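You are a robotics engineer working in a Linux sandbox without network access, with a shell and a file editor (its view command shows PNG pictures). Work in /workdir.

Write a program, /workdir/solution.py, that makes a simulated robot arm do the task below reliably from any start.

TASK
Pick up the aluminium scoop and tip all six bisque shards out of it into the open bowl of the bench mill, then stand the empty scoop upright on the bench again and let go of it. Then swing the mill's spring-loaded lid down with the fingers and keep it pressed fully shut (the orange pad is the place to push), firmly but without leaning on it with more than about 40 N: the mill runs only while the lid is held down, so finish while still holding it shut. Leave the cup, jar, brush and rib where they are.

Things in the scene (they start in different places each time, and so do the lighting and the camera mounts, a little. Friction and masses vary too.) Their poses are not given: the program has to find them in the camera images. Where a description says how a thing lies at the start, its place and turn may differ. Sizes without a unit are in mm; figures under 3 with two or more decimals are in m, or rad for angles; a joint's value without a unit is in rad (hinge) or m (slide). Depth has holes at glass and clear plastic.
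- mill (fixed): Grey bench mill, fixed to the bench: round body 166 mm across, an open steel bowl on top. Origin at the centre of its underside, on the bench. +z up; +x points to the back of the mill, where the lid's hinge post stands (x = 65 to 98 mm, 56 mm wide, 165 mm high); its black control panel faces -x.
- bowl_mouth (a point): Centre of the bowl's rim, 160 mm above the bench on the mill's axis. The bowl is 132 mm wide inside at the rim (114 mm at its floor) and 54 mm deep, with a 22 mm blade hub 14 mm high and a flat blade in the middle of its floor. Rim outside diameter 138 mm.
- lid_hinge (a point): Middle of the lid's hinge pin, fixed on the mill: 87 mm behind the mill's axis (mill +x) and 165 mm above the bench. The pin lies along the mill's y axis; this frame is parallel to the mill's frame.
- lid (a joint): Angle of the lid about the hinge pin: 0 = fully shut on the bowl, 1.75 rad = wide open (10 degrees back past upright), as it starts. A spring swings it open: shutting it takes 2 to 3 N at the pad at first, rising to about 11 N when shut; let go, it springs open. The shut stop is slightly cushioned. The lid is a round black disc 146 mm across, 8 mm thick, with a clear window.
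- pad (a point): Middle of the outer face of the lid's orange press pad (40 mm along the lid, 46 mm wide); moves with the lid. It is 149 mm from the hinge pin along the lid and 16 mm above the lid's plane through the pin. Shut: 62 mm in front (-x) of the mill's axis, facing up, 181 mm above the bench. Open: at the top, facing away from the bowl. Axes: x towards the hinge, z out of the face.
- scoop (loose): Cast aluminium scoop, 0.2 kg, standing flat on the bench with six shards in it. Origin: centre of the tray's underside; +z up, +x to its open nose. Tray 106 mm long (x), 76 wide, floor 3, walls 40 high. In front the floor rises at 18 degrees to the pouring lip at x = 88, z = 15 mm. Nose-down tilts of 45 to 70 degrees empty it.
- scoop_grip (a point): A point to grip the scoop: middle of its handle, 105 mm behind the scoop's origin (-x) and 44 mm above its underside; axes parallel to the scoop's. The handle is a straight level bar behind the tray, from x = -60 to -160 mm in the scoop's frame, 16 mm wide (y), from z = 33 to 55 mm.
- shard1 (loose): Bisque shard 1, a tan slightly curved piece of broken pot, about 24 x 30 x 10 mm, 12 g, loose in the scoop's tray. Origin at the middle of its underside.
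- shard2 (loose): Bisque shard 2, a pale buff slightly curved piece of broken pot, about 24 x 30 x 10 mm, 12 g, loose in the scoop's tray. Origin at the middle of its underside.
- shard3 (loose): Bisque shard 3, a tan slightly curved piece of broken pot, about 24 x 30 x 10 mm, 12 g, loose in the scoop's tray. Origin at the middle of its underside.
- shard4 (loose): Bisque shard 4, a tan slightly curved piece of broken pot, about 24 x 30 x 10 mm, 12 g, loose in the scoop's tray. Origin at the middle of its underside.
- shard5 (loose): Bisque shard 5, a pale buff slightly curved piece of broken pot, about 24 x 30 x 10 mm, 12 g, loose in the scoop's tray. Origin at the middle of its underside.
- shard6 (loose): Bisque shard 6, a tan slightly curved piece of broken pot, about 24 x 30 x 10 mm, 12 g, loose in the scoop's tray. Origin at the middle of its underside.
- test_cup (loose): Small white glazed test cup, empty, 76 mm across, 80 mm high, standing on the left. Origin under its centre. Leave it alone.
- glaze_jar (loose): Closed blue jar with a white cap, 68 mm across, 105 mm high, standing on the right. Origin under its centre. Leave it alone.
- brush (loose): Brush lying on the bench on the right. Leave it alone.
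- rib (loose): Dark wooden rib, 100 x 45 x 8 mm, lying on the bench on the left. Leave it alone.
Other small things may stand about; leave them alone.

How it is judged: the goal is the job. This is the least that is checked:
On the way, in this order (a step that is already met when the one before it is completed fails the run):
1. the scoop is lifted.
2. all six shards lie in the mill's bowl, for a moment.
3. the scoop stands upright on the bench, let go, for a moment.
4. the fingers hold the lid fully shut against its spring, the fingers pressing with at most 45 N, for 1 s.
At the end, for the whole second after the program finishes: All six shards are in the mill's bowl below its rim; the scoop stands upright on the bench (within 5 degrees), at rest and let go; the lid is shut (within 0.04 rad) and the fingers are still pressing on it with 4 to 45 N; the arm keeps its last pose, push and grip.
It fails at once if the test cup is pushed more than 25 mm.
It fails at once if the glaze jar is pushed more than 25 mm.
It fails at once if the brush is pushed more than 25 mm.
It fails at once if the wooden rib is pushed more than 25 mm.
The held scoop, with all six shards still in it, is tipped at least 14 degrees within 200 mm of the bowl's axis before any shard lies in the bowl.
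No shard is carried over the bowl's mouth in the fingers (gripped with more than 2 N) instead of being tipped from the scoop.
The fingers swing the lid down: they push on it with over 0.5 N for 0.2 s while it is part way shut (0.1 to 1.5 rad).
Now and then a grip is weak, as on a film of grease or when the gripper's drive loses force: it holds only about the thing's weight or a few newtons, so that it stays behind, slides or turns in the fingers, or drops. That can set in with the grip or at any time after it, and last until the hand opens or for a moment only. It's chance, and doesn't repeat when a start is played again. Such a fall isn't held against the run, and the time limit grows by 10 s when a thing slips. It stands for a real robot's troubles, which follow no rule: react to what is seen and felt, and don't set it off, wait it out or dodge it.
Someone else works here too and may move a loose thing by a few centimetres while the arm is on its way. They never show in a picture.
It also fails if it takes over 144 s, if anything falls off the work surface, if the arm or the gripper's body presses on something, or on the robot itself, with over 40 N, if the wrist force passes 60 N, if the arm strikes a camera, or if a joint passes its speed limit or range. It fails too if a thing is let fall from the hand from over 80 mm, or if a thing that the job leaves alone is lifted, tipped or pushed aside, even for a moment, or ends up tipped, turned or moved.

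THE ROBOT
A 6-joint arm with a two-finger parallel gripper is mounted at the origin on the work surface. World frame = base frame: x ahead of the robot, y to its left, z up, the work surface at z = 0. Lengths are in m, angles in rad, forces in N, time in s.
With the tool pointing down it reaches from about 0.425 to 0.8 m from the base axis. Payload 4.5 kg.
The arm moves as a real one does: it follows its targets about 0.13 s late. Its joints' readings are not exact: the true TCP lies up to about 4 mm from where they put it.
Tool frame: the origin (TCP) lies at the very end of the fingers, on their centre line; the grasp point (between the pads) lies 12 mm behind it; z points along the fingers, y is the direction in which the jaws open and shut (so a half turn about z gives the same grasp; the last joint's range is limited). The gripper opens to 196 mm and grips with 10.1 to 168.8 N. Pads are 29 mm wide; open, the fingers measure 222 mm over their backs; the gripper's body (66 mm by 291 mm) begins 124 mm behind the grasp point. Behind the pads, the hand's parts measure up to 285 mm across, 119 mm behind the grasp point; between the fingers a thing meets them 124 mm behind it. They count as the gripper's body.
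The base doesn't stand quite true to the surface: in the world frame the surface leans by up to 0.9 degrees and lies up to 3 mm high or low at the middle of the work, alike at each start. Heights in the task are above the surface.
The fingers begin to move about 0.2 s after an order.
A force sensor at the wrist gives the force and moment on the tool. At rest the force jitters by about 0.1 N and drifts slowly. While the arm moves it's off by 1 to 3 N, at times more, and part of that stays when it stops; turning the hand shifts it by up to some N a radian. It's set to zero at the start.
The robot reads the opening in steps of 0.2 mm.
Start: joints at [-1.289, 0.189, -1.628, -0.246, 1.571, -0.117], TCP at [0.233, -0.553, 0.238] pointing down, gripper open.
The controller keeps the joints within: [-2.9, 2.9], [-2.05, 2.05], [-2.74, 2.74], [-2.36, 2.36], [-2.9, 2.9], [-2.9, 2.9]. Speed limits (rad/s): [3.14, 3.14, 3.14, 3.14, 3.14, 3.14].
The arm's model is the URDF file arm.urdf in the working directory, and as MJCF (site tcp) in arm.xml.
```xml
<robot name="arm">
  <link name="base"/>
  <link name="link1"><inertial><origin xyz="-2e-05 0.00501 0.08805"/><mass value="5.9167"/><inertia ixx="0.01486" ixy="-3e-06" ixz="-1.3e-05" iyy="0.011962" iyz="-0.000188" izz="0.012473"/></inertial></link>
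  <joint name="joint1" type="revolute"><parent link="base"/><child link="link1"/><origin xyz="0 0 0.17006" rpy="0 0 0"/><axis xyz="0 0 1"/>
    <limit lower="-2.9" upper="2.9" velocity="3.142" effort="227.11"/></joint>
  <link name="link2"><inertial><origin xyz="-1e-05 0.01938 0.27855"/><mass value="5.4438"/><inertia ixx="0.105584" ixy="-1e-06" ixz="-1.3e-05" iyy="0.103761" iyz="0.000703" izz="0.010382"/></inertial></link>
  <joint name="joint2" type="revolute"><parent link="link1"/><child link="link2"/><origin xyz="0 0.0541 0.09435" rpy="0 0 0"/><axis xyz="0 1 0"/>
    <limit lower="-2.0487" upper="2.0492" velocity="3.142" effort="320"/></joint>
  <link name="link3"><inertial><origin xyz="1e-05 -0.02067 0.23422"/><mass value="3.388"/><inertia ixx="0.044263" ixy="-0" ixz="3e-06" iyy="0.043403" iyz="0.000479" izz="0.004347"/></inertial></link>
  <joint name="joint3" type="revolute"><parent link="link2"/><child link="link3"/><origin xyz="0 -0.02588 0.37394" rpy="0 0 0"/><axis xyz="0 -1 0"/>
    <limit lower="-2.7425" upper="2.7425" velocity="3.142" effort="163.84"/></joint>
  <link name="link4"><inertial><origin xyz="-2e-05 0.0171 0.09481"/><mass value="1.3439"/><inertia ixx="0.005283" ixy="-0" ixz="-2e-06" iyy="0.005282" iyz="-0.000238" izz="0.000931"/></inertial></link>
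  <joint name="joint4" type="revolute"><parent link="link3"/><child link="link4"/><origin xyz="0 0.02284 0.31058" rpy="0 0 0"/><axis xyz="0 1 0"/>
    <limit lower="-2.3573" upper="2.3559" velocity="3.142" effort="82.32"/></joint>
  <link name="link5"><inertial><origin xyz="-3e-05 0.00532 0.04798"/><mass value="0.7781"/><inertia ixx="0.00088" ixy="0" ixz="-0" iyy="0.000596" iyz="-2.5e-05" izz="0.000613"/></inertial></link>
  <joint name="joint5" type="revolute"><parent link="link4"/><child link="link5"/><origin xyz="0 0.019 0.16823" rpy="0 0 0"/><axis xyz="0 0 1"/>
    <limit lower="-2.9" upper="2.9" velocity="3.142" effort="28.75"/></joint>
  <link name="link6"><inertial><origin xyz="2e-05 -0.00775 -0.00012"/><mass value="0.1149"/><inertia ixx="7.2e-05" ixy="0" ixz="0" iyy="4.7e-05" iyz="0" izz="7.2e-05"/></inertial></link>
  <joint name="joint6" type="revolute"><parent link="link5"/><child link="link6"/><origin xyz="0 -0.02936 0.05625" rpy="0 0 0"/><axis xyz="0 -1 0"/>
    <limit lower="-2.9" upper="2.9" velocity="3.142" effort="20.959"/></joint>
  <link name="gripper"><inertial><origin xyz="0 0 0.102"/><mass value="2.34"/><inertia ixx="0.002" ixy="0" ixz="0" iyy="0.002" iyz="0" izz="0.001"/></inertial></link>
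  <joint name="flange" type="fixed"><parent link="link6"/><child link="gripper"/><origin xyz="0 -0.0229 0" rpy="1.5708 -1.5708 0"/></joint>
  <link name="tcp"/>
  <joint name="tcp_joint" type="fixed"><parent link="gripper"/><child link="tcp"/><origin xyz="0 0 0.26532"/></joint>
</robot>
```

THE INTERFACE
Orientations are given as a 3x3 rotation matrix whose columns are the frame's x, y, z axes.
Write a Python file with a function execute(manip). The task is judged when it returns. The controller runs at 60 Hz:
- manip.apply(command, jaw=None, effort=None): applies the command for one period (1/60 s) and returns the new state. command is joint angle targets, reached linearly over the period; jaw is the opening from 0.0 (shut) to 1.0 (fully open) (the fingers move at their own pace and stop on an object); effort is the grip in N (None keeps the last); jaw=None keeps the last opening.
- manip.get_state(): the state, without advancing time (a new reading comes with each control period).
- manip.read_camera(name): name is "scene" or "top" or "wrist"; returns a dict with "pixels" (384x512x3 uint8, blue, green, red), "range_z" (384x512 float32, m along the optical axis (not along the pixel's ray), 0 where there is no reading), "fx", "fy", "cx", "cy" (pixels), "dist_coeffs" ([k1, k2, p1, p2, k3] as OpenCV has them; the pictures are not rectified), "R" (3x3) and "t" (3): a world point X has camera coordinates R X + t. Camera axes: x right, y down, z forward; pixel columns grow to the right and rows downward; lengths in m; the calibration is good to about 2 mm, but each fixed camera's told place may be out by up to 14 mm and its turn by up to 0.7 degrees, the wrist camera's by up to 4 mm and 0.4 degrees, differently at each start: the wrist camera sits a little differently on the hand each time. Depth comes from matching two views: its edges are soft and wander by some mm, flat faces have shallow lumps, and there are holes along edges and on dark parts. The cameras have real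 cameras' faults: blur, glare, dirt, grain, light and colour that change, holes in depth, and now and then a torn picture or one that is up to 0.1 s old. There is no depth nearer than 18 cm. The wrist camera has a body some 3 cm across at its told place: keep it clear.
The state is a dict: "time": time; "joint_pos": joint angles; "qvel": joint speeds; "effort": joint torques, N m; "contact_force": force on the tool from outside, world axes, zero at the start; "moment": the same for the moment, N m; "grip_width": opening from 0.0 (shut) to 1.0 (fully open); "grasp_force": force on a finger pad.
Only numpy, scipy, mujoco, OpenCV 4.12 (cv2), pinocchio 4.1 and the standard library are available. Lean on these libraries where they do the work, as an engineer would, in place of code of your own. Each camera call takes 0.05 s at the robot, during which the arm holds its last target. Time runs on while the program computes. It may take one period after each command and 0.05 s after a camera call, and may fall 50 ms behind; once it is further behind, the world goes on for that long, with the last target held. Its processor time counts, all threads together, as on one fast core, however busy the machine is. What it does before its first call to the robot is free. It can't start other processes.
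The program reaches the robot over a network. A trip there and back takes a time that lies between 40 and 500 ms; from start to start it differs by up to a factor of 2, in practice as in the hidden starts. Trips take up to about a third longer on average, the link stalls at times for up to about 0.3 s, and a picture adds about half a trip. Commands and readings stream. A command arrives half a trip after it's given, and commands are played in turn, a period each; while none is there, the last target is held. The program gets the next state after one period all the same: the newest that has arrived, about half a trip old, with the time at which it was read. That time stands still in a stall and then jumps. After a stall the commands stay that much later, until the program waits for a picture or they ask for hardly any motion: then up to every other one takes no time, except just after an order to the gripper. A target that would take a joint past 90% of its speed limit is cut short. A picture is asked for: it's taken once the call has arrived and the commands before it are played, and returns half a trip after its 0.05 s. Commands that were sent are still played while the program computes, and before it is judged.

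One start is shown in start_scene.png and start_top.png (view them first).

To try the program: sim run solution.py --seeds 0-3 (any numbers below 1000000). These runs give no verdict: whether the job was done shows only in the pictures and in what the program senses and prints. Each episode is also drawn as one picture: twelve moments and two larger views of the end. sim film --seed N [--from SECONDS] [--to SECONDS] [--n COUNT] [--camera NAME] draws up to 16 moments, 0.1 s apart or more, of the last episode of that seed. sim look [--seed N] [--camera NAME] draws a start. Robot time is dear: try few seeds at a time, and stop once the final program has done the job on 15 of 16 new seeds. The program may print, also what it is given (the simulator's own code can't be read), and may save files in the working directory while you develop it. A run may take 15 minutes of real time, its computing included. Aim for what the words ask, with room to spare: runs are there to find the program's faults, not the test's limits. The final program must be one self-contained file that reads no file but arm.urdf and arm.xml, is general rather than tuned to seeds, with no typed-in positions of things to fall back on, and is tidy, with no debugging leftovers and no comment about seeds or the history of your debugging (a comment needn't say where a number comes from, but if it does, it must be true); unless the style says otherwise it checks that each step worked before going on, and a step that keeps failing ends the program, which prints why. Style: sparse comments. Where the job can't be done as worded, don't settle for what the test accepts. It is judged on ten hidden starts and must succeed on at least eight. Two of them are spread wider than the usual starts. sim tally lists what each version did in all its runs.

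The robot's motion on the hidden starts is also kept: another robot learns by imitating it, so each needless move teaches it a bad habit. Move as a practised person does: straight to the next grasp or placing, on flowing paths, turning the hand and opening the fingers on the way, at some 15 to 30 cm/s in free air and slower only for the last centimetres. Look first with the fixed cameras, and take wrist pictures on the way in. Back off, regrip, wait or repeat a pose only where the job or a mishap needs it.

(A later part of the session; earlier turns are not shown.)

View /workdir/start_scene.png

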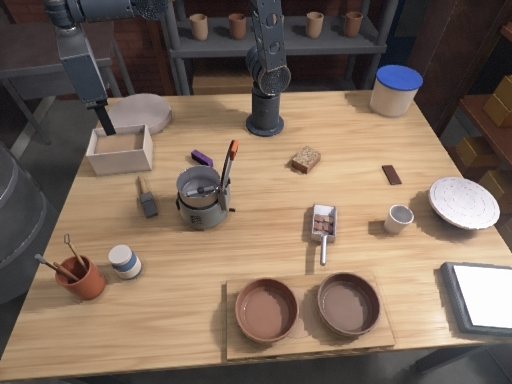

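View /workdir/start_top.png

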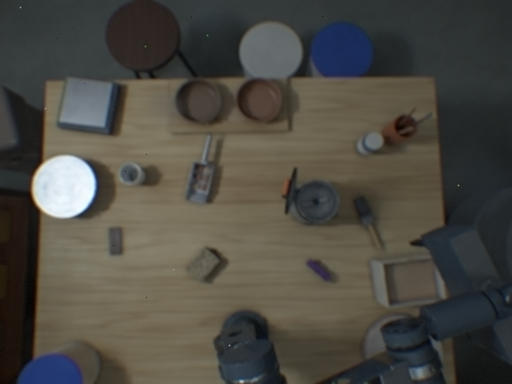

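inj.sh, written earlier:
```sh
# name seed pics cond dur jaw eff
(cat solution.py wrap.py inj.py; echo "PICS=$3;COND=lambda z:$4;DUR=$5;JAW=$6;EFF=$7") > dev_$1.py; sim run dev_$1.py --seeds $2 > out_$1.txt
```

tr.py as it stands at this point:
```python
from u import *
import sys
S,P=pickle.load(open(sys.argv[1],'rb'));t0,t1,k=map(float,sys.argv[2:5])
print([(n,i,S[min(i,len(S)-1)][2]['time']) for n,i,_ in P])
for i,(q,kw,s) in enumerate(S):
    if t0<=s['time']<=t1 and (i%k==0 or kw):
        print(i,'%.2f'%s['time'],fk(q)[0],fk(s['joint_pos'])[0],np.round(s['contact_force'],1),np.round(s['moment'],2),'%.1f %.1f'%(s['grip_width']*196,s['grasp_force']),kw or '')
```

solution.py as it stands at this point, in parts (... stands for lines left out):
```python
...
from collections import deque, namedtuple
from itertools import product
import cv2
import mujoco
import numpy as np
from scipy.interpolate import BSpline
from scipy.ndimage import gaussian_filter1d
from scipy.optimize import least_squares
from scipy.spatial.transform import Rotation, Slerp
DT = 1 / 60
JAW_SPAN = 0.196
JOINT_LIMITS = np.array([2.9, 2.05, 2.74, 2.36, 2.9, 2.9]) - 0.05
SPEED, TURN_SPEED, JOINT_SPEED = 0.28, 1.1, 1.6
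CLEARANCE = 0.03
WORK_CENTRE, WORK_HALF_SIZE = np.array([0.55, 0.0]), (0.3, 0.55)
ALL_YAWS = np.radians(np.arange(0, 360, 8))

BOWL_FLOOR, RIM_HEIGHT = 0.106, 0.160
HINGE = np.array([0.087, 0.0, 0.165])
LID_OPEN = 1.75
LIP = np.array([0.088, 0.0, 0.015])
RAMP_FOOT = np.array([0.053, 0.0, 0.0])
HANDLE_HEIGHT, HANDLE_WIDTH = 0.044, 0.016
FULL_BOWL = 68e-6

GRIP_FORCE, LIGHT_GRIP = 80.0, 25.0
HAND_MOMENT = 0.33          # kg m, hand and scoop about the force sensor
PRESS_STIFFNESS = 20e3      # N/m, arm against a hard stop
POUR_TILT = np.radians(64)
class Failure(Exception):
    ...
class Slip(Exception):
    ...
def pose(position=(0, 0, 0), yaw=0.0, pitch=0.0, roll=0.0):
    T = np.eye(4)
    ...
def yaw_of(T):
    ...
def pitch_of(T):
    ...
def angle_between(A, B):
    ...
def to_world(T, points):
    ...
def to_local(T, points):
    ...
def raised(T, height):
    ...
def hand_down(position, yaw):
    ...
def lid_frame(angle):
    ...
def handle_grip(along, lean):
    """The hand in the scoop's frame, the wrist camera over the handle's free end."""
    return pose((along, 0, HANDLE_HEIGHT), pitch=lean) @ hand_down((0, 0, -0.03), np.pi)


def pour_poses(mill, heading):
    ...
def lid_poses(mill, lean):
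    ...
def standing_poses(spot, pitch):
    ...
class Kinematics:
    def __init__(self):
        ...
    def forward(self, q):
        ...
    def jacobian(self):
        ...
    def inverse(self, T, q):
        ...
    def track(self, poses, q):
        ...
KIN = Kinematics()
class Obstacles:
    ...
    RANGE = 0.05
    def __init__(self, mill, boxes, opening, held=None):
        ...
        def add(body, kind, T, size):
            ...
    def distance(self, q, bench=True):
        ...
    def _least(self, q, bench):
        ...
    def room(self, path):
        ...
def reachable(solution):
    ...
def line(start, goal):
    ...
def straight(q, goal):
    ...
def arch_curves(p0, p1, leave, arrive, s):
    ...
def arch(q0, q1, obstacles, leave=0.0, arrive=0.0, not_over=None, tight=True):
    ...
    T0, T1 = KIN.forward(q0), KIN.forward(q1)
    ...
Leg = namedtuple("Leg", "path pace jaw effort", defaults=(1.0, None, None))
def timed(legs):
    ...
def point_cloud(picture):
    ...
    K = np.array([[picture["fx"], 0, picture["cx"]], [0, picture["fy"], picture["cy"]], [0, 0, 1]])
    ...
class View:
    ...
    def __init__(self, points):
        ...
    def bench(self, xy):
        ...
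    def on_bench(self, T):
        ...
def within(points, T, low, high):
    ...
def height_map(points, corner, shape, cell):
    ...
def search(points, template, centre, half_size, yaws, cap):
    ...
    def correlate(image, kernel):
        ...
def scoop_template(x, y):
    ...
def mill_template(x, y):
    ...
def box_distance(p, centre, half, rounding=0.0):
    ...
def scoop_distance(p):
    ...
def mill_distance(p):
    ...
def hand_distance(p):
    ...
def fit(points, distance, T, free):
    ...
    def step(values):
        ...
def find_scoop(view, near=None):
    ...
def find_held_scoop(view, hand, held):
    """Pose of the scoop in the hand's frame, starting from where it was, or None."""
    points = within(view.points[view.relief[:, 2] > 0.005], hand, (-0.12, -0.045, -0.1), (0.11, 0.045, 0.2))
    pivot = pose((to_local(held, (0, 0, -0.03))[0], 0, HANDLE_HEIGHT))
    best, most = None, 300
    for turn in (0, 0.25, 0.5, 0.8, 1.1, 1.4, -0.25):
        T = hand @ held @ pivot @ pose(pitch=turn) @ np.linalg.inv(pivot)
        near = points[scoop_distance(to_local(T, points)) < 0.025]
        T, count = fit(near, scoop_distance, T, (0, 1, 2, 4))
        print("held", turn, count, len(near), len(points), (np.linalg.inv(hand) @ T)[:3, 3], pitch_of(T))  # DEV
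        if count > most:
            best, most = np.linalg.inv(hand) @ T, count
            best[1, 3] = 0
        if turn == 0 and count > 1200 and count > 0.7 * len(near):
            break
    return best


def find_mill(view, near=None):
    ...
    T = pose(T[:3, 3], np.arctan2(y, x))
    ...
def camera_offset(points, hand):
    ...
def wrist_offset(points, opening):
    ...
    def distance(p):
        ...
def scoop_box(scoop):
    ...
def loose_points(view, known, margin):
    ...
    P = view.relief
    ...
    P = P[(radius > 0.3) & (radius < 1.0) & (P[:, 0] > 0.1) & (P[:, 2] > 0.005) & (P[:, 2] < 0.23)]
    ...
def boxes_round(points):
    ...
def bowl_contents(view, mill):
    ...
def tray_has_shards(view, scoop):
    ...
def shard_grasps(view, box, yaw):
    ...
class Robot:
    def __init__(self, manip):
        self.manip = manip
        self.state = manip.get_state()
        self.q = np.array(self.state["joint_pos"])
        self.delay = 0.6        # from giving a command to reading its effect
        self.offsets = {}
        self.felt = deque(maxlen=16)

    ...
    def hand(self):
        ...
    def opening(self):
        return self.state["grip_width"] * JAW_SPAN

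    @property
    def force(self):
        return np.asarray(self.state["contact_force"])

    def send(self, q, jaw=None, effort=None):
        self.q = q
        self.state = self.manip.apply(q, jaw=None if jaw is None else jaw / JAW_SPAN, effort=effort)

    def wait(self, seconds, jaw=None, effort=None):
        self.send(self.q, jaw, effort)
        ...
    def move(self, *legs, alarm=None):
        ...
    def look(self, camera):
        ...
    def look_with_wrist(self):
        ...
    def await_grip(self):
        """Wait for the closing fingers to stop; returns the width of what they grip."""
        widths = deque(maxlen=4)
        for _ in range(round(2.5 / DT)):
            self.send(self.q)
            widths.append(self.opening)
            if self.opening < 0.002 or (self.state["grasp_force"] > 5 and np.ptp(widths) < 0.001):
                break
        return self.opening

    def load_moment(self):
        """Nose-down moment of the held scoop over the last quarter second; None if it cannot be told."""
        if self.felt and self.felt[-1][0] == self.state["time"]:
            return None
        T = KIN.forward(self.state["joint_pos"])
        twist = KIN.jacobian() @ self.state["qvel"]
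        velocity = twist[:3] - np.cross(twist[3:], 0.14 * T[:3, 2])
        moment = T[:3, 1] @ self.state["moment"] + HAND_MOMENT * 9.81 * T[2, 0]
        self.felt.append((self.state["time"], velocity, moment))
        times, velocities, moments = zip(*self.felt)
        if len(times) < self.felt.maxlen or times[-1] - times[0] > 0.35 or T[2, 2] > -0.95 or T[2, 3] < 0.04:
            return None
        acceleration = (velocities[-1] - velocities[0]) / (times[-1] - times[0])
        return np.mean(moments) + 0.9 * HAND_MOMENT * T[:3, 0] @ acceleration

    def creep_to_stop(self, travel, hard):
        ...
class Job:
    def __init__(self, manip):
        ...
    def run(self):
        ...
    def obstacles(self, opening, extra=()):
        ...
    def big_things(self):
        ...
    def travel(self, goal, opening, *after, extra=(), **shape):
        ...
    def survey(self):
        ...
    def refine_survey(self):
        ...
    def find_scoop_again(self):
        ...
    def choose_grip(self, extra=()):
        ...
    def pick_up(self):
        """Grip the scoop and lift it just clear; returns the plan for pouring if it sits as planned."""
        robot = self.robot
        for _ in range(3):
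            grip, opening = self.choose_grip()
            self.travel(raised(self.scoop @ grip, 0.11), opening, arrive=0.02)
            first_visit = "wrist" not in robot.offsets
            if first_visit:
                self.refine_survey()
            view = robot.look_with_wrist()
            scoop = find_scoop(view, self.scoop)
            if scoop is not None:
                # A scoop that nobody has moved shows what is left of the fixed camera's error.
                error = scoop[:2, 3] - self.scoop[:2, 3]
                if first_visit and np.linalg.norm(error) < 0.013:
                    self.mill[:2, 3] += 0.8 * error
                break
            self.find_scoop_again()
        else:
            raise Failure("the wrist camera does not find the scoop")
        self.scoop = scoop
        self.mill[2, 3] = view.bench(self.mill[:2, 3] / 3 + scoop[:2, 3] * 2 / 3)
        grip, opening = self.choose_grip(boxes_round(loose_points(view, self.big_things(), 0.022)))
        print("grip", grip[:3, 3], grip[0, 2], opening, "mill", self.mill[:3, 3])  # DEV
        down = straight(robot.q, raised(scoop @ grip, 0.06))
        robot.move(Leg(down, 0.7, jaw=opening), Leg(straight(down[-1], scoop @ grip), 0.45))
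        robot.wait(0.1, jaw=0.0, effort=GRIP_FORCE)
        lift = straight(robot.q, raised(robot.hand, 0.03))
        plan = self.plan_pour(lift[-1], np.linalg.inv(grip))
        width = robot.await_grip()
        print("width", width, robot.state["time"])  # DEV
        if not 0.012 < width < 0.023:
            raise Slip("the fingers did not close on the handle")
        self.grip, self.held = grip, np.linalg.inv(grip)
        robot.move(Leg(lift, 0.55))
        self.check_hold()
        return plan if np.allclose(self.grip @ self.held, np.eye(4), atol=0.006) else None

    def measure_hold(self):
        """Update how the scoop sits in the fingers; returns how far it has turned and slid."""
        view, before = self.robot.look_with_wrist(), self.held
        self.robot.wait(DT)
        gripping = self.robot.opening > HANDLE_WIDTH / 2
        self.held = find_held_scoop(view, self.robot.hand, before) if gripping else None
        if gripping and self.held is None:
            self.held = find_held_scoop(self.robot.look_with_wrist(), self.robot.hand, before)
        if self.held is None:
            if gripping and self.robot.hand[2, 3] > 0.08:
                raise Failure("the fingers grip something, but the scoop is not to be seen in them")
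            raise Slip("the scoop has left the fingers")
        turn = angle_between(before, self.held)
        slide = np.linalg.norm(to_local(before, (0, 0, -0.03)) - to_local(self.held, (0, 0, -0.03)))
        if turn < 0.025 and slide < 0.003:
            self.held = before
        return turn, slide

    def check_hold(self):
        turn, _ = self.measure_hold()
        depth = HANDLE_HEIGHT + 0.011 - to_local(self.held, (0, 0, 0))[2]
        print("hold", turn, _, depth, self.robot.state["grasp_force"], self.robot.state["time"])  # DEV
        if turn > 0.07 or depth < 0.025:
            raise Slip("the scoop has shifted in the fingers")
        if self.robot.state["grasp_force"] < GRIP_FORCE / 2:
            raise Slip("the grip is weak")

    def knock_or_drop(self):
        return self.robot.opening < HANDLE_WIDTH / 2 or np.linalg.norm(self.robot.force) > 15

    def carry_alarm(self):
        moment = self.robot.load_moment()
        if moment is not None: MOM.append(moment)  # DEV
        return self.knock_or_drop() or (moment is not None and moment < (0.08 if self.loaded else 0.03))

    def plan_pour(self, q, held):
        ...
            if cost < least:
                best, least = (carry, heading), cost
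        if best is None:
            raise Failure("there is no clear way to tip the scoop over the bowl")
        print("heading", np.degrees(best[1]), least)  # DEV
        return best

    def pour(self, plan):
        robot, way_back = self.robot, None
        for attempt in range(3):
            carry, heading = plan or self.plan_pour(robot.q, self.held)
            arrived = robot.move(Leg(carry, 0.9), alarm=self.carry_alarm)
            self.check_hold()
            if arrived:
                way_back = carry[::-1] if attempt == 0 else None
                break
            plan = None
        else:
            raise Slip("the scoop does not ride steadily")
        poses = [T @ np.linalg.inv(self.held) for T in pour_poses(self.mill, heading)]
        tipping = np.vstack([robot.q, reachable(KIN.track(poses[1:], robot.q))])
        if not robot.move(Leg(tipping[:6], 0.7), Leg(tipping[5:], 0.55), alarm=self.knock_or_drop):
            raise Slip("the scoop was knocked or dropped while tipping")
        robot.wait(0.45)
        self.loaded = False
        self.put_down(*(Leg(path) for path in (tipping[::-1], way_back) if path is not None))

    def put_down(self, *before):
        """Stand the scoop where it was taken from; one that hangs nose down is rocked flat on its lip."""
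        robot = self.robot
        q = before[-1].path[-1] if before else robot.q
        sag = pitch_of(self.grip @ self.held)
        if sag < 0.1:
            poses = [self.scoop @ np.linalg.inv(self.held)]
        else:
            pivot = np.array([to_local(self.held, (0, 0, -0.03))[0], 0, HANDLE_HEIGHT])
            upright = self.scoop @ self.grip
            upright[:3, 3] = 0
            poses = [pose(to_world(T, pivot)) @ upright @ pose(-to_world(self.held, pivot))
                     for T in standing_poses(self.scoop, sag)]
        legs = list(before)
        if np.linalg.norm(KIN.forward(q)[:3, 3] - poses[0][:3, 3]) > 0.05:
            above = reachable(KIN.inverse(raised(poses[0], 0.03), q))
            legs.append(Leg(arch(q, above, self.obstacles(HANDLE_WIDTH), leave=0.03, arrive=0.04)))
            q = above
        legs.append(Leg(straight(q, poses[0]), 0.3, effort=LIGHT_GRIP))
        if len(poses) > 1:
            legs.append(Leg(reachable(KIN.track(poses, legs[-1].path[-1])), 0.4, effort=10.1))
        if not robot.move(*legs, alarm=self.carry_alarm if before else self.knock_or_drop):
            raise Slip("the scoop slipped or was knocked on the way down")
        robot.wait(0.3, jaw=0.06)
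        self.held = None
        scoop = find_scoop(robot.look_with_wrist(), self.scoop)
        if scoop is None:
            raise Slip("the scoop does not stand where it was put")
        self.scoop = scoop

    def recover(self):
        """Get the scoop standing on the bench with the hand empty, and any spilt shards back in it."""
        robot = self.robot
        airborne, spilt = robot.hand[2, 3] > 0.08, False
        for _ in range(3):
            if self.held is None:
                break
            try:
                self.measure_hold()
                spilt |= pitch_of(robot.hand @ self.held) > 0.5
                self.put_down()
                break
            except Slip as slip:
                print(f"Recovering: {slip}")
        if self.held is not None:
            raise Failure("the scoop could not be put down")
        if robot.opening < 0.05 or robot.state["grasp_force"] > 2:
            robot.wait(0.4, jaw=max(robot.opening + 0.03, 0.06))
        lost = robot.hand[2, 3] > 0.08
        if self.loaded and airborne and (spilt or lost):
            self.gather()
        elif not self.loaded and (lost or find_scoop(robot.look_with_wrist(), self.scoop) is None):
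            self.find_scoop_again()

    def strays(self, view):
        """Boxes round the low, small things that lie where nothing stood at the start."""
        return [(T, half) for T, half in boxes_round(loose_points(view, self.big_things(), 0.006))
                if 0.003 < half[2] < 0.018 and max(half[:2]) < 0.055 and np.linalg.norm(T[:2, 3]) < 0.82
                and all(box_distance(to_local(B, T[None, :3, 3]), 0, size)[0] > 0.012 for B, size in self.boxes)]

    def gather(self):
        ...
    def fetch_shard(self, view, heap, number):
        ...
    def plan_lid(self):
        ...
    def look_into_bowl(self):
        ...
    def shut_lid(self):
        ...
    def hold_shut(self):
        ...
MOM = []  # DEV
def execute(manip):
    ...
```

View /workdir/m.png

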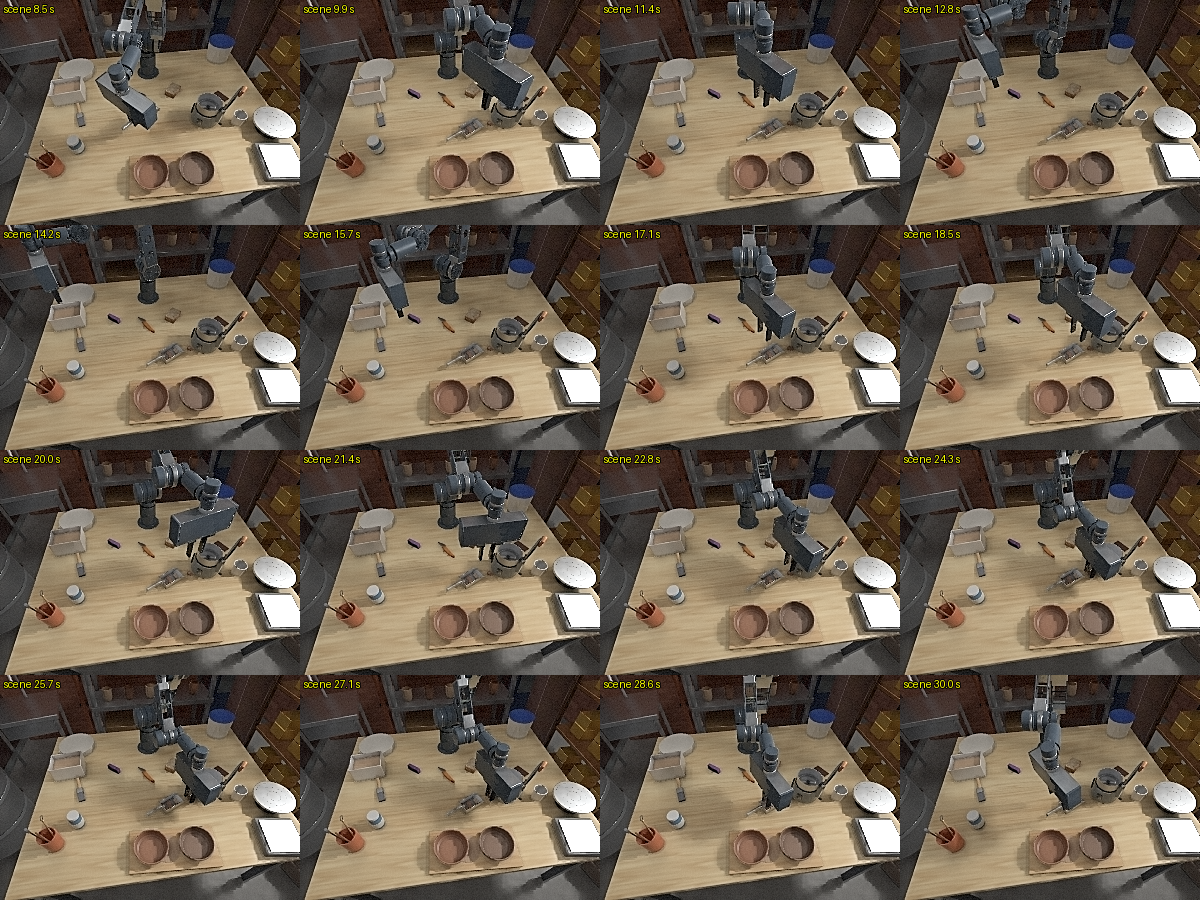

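```bash
cd /workdir; sed -i "s/if t0<=s\['time'\]<=t1 and (i%k==0 or kw):/kw={a:b for a,b in kw.items() if b is not None}\n    if t0<=s['time']<=t1 and (i%k==0 or kw):/" tr.py; python3 - <<'E'
s=open('solution.py').read()
def rep(a,b):
    global s
    assert s.count(a)==1,(s.count(a),a)
    s=s.replace(a,b)
def between(a,b,new):
    global s
    i=s.index(a);j=s.index(b,i);s=s[:i]+new+s[j:]
rep("        self.offsets = {}\n","        self.effort = 0.0\n        self.slackened = False  # the pads' force has dipped since this was last cleared\n        self.offsets = {}\n")
rep('''        self.state = self.manip.apply(q, jaw=None if jaw is None else jaw / JAW_SPAN, effort=effort)
''','''        self.effort = effort or self.effort
        self.state = self.manip.apply(q, jaw=None if jaw is None else jaw / JAW_SPAN, effort=effort)
        self.slackened |= self.weak
''')
rep('''    def send(self''','''    @property
    def weak(self):
        return self.state["grasp_force"] < self.effort / 2

    def send(self''')
between("        widths = deque(maxlen=4)","    def load_moment",'''        before, widths = self.opening, deque(maxlen=4)
        for _ in range(round(2.5 / DT)):
            self.send(self.q)
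            widths.append(self.opening)
            if self.opening < 0.002 or (self.opening < before - 0.003 and np.ptp(widths) < 0.001
                                        and self.state["grasp_force"] > 5):
                break
        return self.opening

''')
rep("        self.check_hold()\n        return plan if","        self.check_hold(0.07, 0.025)\n        return plan if")
between("    def measure_hold","    def knock_or_drop",'''    def measure_hold(self):
        """Update how the scoop sits in the fingers; returns whether that has changed."""
        robot, before = self.robot, self.held
        for _ in range(2):
            view = robot.look_with_wrist()
            robot.wait(DT)
            if robot.opening < HANDLE_WIDTH / 2:
                self.held = None
                raise Slip("the scoop has left the fingers")
            held = find_held_scoop(view, robot.hand, before)
            if held is not None:
                robot.slackened = False
                slide = np.linalg.norm(to_local(before, PAD_CENTRE) - to_local(held, PAD_CENTRE))
                print("hold", angle_between(before, held), slide, robot.state["grasp_force"], robot.state["time"])  # DEV
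                if angle_between(before, held) > 0.025 or slide > 0.0045:
                    self.held = held
                return self.held is not before
        if robot.hand[2, 3] > 0.08:
            raise Failure("the fingers grip something, but the scoop is not to be seen in them")
        self.held = None
        raise Slip("the scoop is not to be seen in the fingers")

    def check_hold(self, most_turn, least_depth):
        self.measure_hold()
        depth = HANDLE_TOP - to_local(self.held, (0, 0, 0))[2]
        if angle_between(np.linalg.inv(self.grip), self.held) > most_turn or depth < least_depth:
            raise Slip("the scoop has shifted in the fingers")
        if self.robot.weak:
            raise Slip("the grip is weak")

''')
rep("HANDLE_HEIGHT, HANDLE_WIDTH = 0.044, 0.016","HANDLE_HEIGHT, HANDLE_TOP, HANDLE_WIDTH = 0.044, 0.055, 0.016\nPAD_CENTRE = np.array([0, 0, -0.03])    # where the handle's axis lies in the hand's frame")
rep("hand_down((0, 0, -0.03), np.pi)","hand_down(PAD_CENTRE, np.pi)")
s=s.replace("(0, 0, -0.03))[0]","PAD_CENTRE)[0]").replace("PAD_CENTRE","HANDLE_IN_HAND").replace("    # where the handle's axis lies in the hand's frame","")
rep("return self.knock_or_drop() or (moment is not None and moment < (0.08 if self.loaded else 0.03))","""hanging = moment is not None and moment < (0.08 if self.loaded else 0.03)
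        return hanging or self.robot.slackened or self.knock_or_drop()""")
rep("return plan if np.allclose(self.grip @ self.held, np.eye(4), atol=0.006) else None","return plan if np.allclose(self.grip @ self.held, np.eye(4)) else None")
between("    def pour(self","    def put_down",'''    def pour(self, plan):
        """Carry the scoop to the bowl, tip it and take it back to its place."""
        robot = self.robot
        for attempt in range(3):
            carry, heading = plan or self.plan_pour(robot.q, self.held)
            if robot.move(Leg(carry, 0.9), alarm=self.carry_alarm):
                break
            print("Recovering: the scoop did not ride steadily")
            self.check_hold(0.35, 0.02)
            plan = None
        else:
            raise Slip("the scoop keeps shifting")
        way_back = [] if self.measure_hold() or attempt else [Leg(carry[::-1])]
        # Already at the bowl, a scoop that has sagged is better tipped from there than carried back full.
        tilt = pitch_of(robot.hand @ self.held)
        poses = [T @ np.linalg.inv(self.held) for T in pour_poses(self.mill, heading) if pitch_of(T) > tilt + 0.03]
        tipping = KIN.track([robot.hand, *poses], robot.q)
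        if tilt > 0.7 or tipping is None:
            raise Slip("the scoop has turned too far in the fingers")
        if not robot.move(Leg(tipping, 0.6), alarm=self.knock_or_drop):
            raise Slip("the scoop was knocked or dropped while tipping")
        robot.wait(0.45)
        self.loaded = False
        self.put_down(Leg(tipping[::-1]), *way_back)

''')
between("    def recover(self","    def strays",'''    def recover(self):
        """Get the scoop standing on the bench with the hand empty, and any spilt shards back in it."""
        robot = self.robot
        airborne, spilt, standing = robot.hand[2, 3] > 0.08, False, False
        for _ in range(3):
            if self.held is not None:
                try:
                    self.measure_hold()
                    spilt |= pitch_of(robot.hand @ self.held) > 0.5
                    self.put_down()
                    standing = True
                except Slip as slip:
                    print(f"Recovering: {slip}")
        if self.held is not None:
            raise Failure("the scoop could not be put down")
        if not standing:
            robot.wait(0.4, jaw=max(robot.opening + 0.02, 0.06))
        if self.loaded and airborne and (spilt or not standing):
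            self.gather()
        elif not self.loaded and not standing:
            self.find_scoop_again()

''')
open('solution.py','w').write(s)
E
python3 mock.py 0 10; bash inj.sh e 5 3 "z<.2" 0.6 0.018 10.1 & bash inj.sh f 11 2 "z>.19" 99 0.0161 10.1; wait; cat out_e.txt out_f.txt
```

```text
1 ok T 28.2 cpu 2.6 mill [ 0.583 -0.129] 85 scoop [0.514 0.198] 168 [-0.081  0.149  0.11 ] [(190, np.float64(3.748))]
9 ok T 28.6 cpu 1.5 mill [ 0.49  -0.221] 77 scoop [0.57  0.276] 170 [-0.081  0.149  0.11 ] [(62, np.float64(3.834))]
1.0 [23.283 24.042 28.633]
seed 5: ran (39.45 s, 0.8 s of it while the program computed)
  peaks (forces smoothed over 0.04 s; joint_speed as a share of its limit): {'wrist_N': 26.5, 'joint_speed': 0.36}
  printed:
    d/run_1799224426398466116.pkl
    offset 2653 2734 [ 0.0076 -0.0033  0.0032]
    mill 0.12668184312197628 412 459 [ 0.53   -0.2496] 52.97890495061847
    scoop 0.267473878746909 196 242 79 [0.5814 0.137 ] 125.43529016104281
    offset 1483 1591 [-0.0052  0.0104 -0.0032]
    wrist offset 1155 1163 [-0.0028 -0.0008 -0.    ]
    scoop 0.44291070352287865 2554 2679 1508 [0.5705 0.1428] 125.32275148158453
    grip [-0.0805  0.      0.0143] 0.14943813247359922 0.11 mill [ 0.5203 -0.2429  0.0002]
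    heading 67.97890495061847 3.1624308387569617
    width 0.014989760814249364 7.425
    held 0 2304 2367 2538 [-0.073  -0.0001  0.0335] 0.0789102972151434
    hold 0.07891029670671909 0.0013361910041313654 80.82825907159076 8.7083
    Recovering: the scoop has shifted in the fingers
    INJECT 8.825 0.04465270451243092
    held 0 2289 2349 2505 [-0.0728  0.0001  0.0335] 0.08217251086711909
    hold 0.0032622136522739557 0.00023047728515835768 80.82729571458913 9.3833
    scoop 0.42950740217623984 2332 2374 2262 [0.5712 0.1435] 124.94458257207911
    scoop 0.3004608636964625 2738 2870 1662 [0.57   0.1438] 124.97224549982062
    grip [-0.0805  0.      0.0143] 0.14943813247359922 0.11 mill [ 0.5203 -0.2429  0.0002]
    heading 67.97890495061847 3.1624308091903113
    width 0.014989760814249364 14.975
    held 0 2345 2402 2539 [-0.0761  0.0001  0.0274] -0.003963918816397338
    hold 0.003963919318579558 0.0021415474502408383 80.00327210873365 16.2667
    held 0 2217 2259 2308 [-0.0776  0.      0.026 ] 0.14361832927179044
    hold 0.006381665817959057 0.0003391428369945277 80.00337513629347 20.2917
    scoop 0.40408372376099055 2400 2438 2320 [0.5714 0.143 ] 124.81297141260953
    mill 0.18109906716729662 3805 4192 [ 0.5254 -0.2441] 52.949972787066336
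    volume 73.63033
    press [ 3.9146  6.558  23.7019] 24.902035801808374 0.00025612079278695965 0.45 37.1083
    Done: the shards are in the bowl, the scoop stands and the lid is held shut.
    moment [0.0896 0.112  0.1677 0.2355]
seed 5 drawn, picture: /workdir/pics/film_34_5.png
1 run
seed 11: ran (11.18 s, 0.3 s of it while the program computed)
  peaks (forces smoothed over 0.04 s; joint_speed as a share of its limit): {'wrist_N': 5.1, 'joint_speed': 0.27}
  printed:
    d/run_1799224426404871419.pkl
    offset 2508 2565 [ 0.0129  0.0019 -0.0039]
    mill 0.1511618013339564 395 467 [0.591  0.0911] 41.88986328328661
    scoop 0.23208029140686137 175 217 82 [ 0.4264 -0.2672] 121.70519631462449
    offset 1865 1943 [ 0.0051  0.0044 -0.0031]
    wrist offset 1270 1284 [ 0.0034 -0.0016 -0.    ]
    scoop 0.33111706139414343 2832 2966 1571 [ 0.4288 -0.2688] 123.21968720654804
    grip [-0.0805  0.      0.0143] 0.14943813247359922 0.11 mill [ 0.594   0.0907 -0.0016]
    heading 101.8898632832866 1.858638263347294
    width 0.014989760814249364 5.5583
    held 0 2141 2195 2381 [-0.079  -0.0003  0.0281] -0.0046460976039114
    hold 0.004646098447359613 0.002598991691150531 79.96342520898907 6.7917
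    INJECT 7.8417 0.1927286090526228
    Recovering: the scoop did not ride steadily
    held 0 0 0 524 [-0.0775  0.      0.0262] 0.1342573960046589
    held 0.25 0 0 524 [-0.0612 -0.      0.0436] 0.3842573960046589
    held 0.5 0 0 524 [-0.041   0.      0.0565] 0.634257396004659
    held 0.8 0 0 524 [-0.0137  0.      0.0647] 0.9342573960046588
    held 1.1 0 0 524 [0.015  0.     0.0645] 1.234257396004659
    held 1.4 0 0 524 [0.0422 0.     0.0559] 1.5342573960046588
    held -0.25 0 0 524 [-0.089   0.      0.0053] -0.1157426039953411
    held 0 0 6 188 [-0.0775  0.      0.0262] 0.1342573960046589
    held 0.25 0 6 188 [-0.0612 -0.      0.0436] 0.3842573960046589
    held 0.5 0 6 188 [-0.041   0.      0.0565] 0.634257396004659
    held 0.8 0 5 188 [-0.0137  0.      0.0647] 0.9342573960046588
    held 1.1 0 5 188 [0.015  0.     0.0645] 1.234257396004659
    held 1.4 0 5 188 [0.0422 0.     0.0559] 1.5342573960046588
    held -0.25 0 6 188 [-0.089   0.      0.0053] -0.1157426039953411
    Stopped: the fingers grip something, but the scoop is not to be seen in them
    moment [0.184  0.1969 0.2051 0.221 ]
seed 11 drawn, picture: /workdir/pics/film_35_11.png
1 run
```

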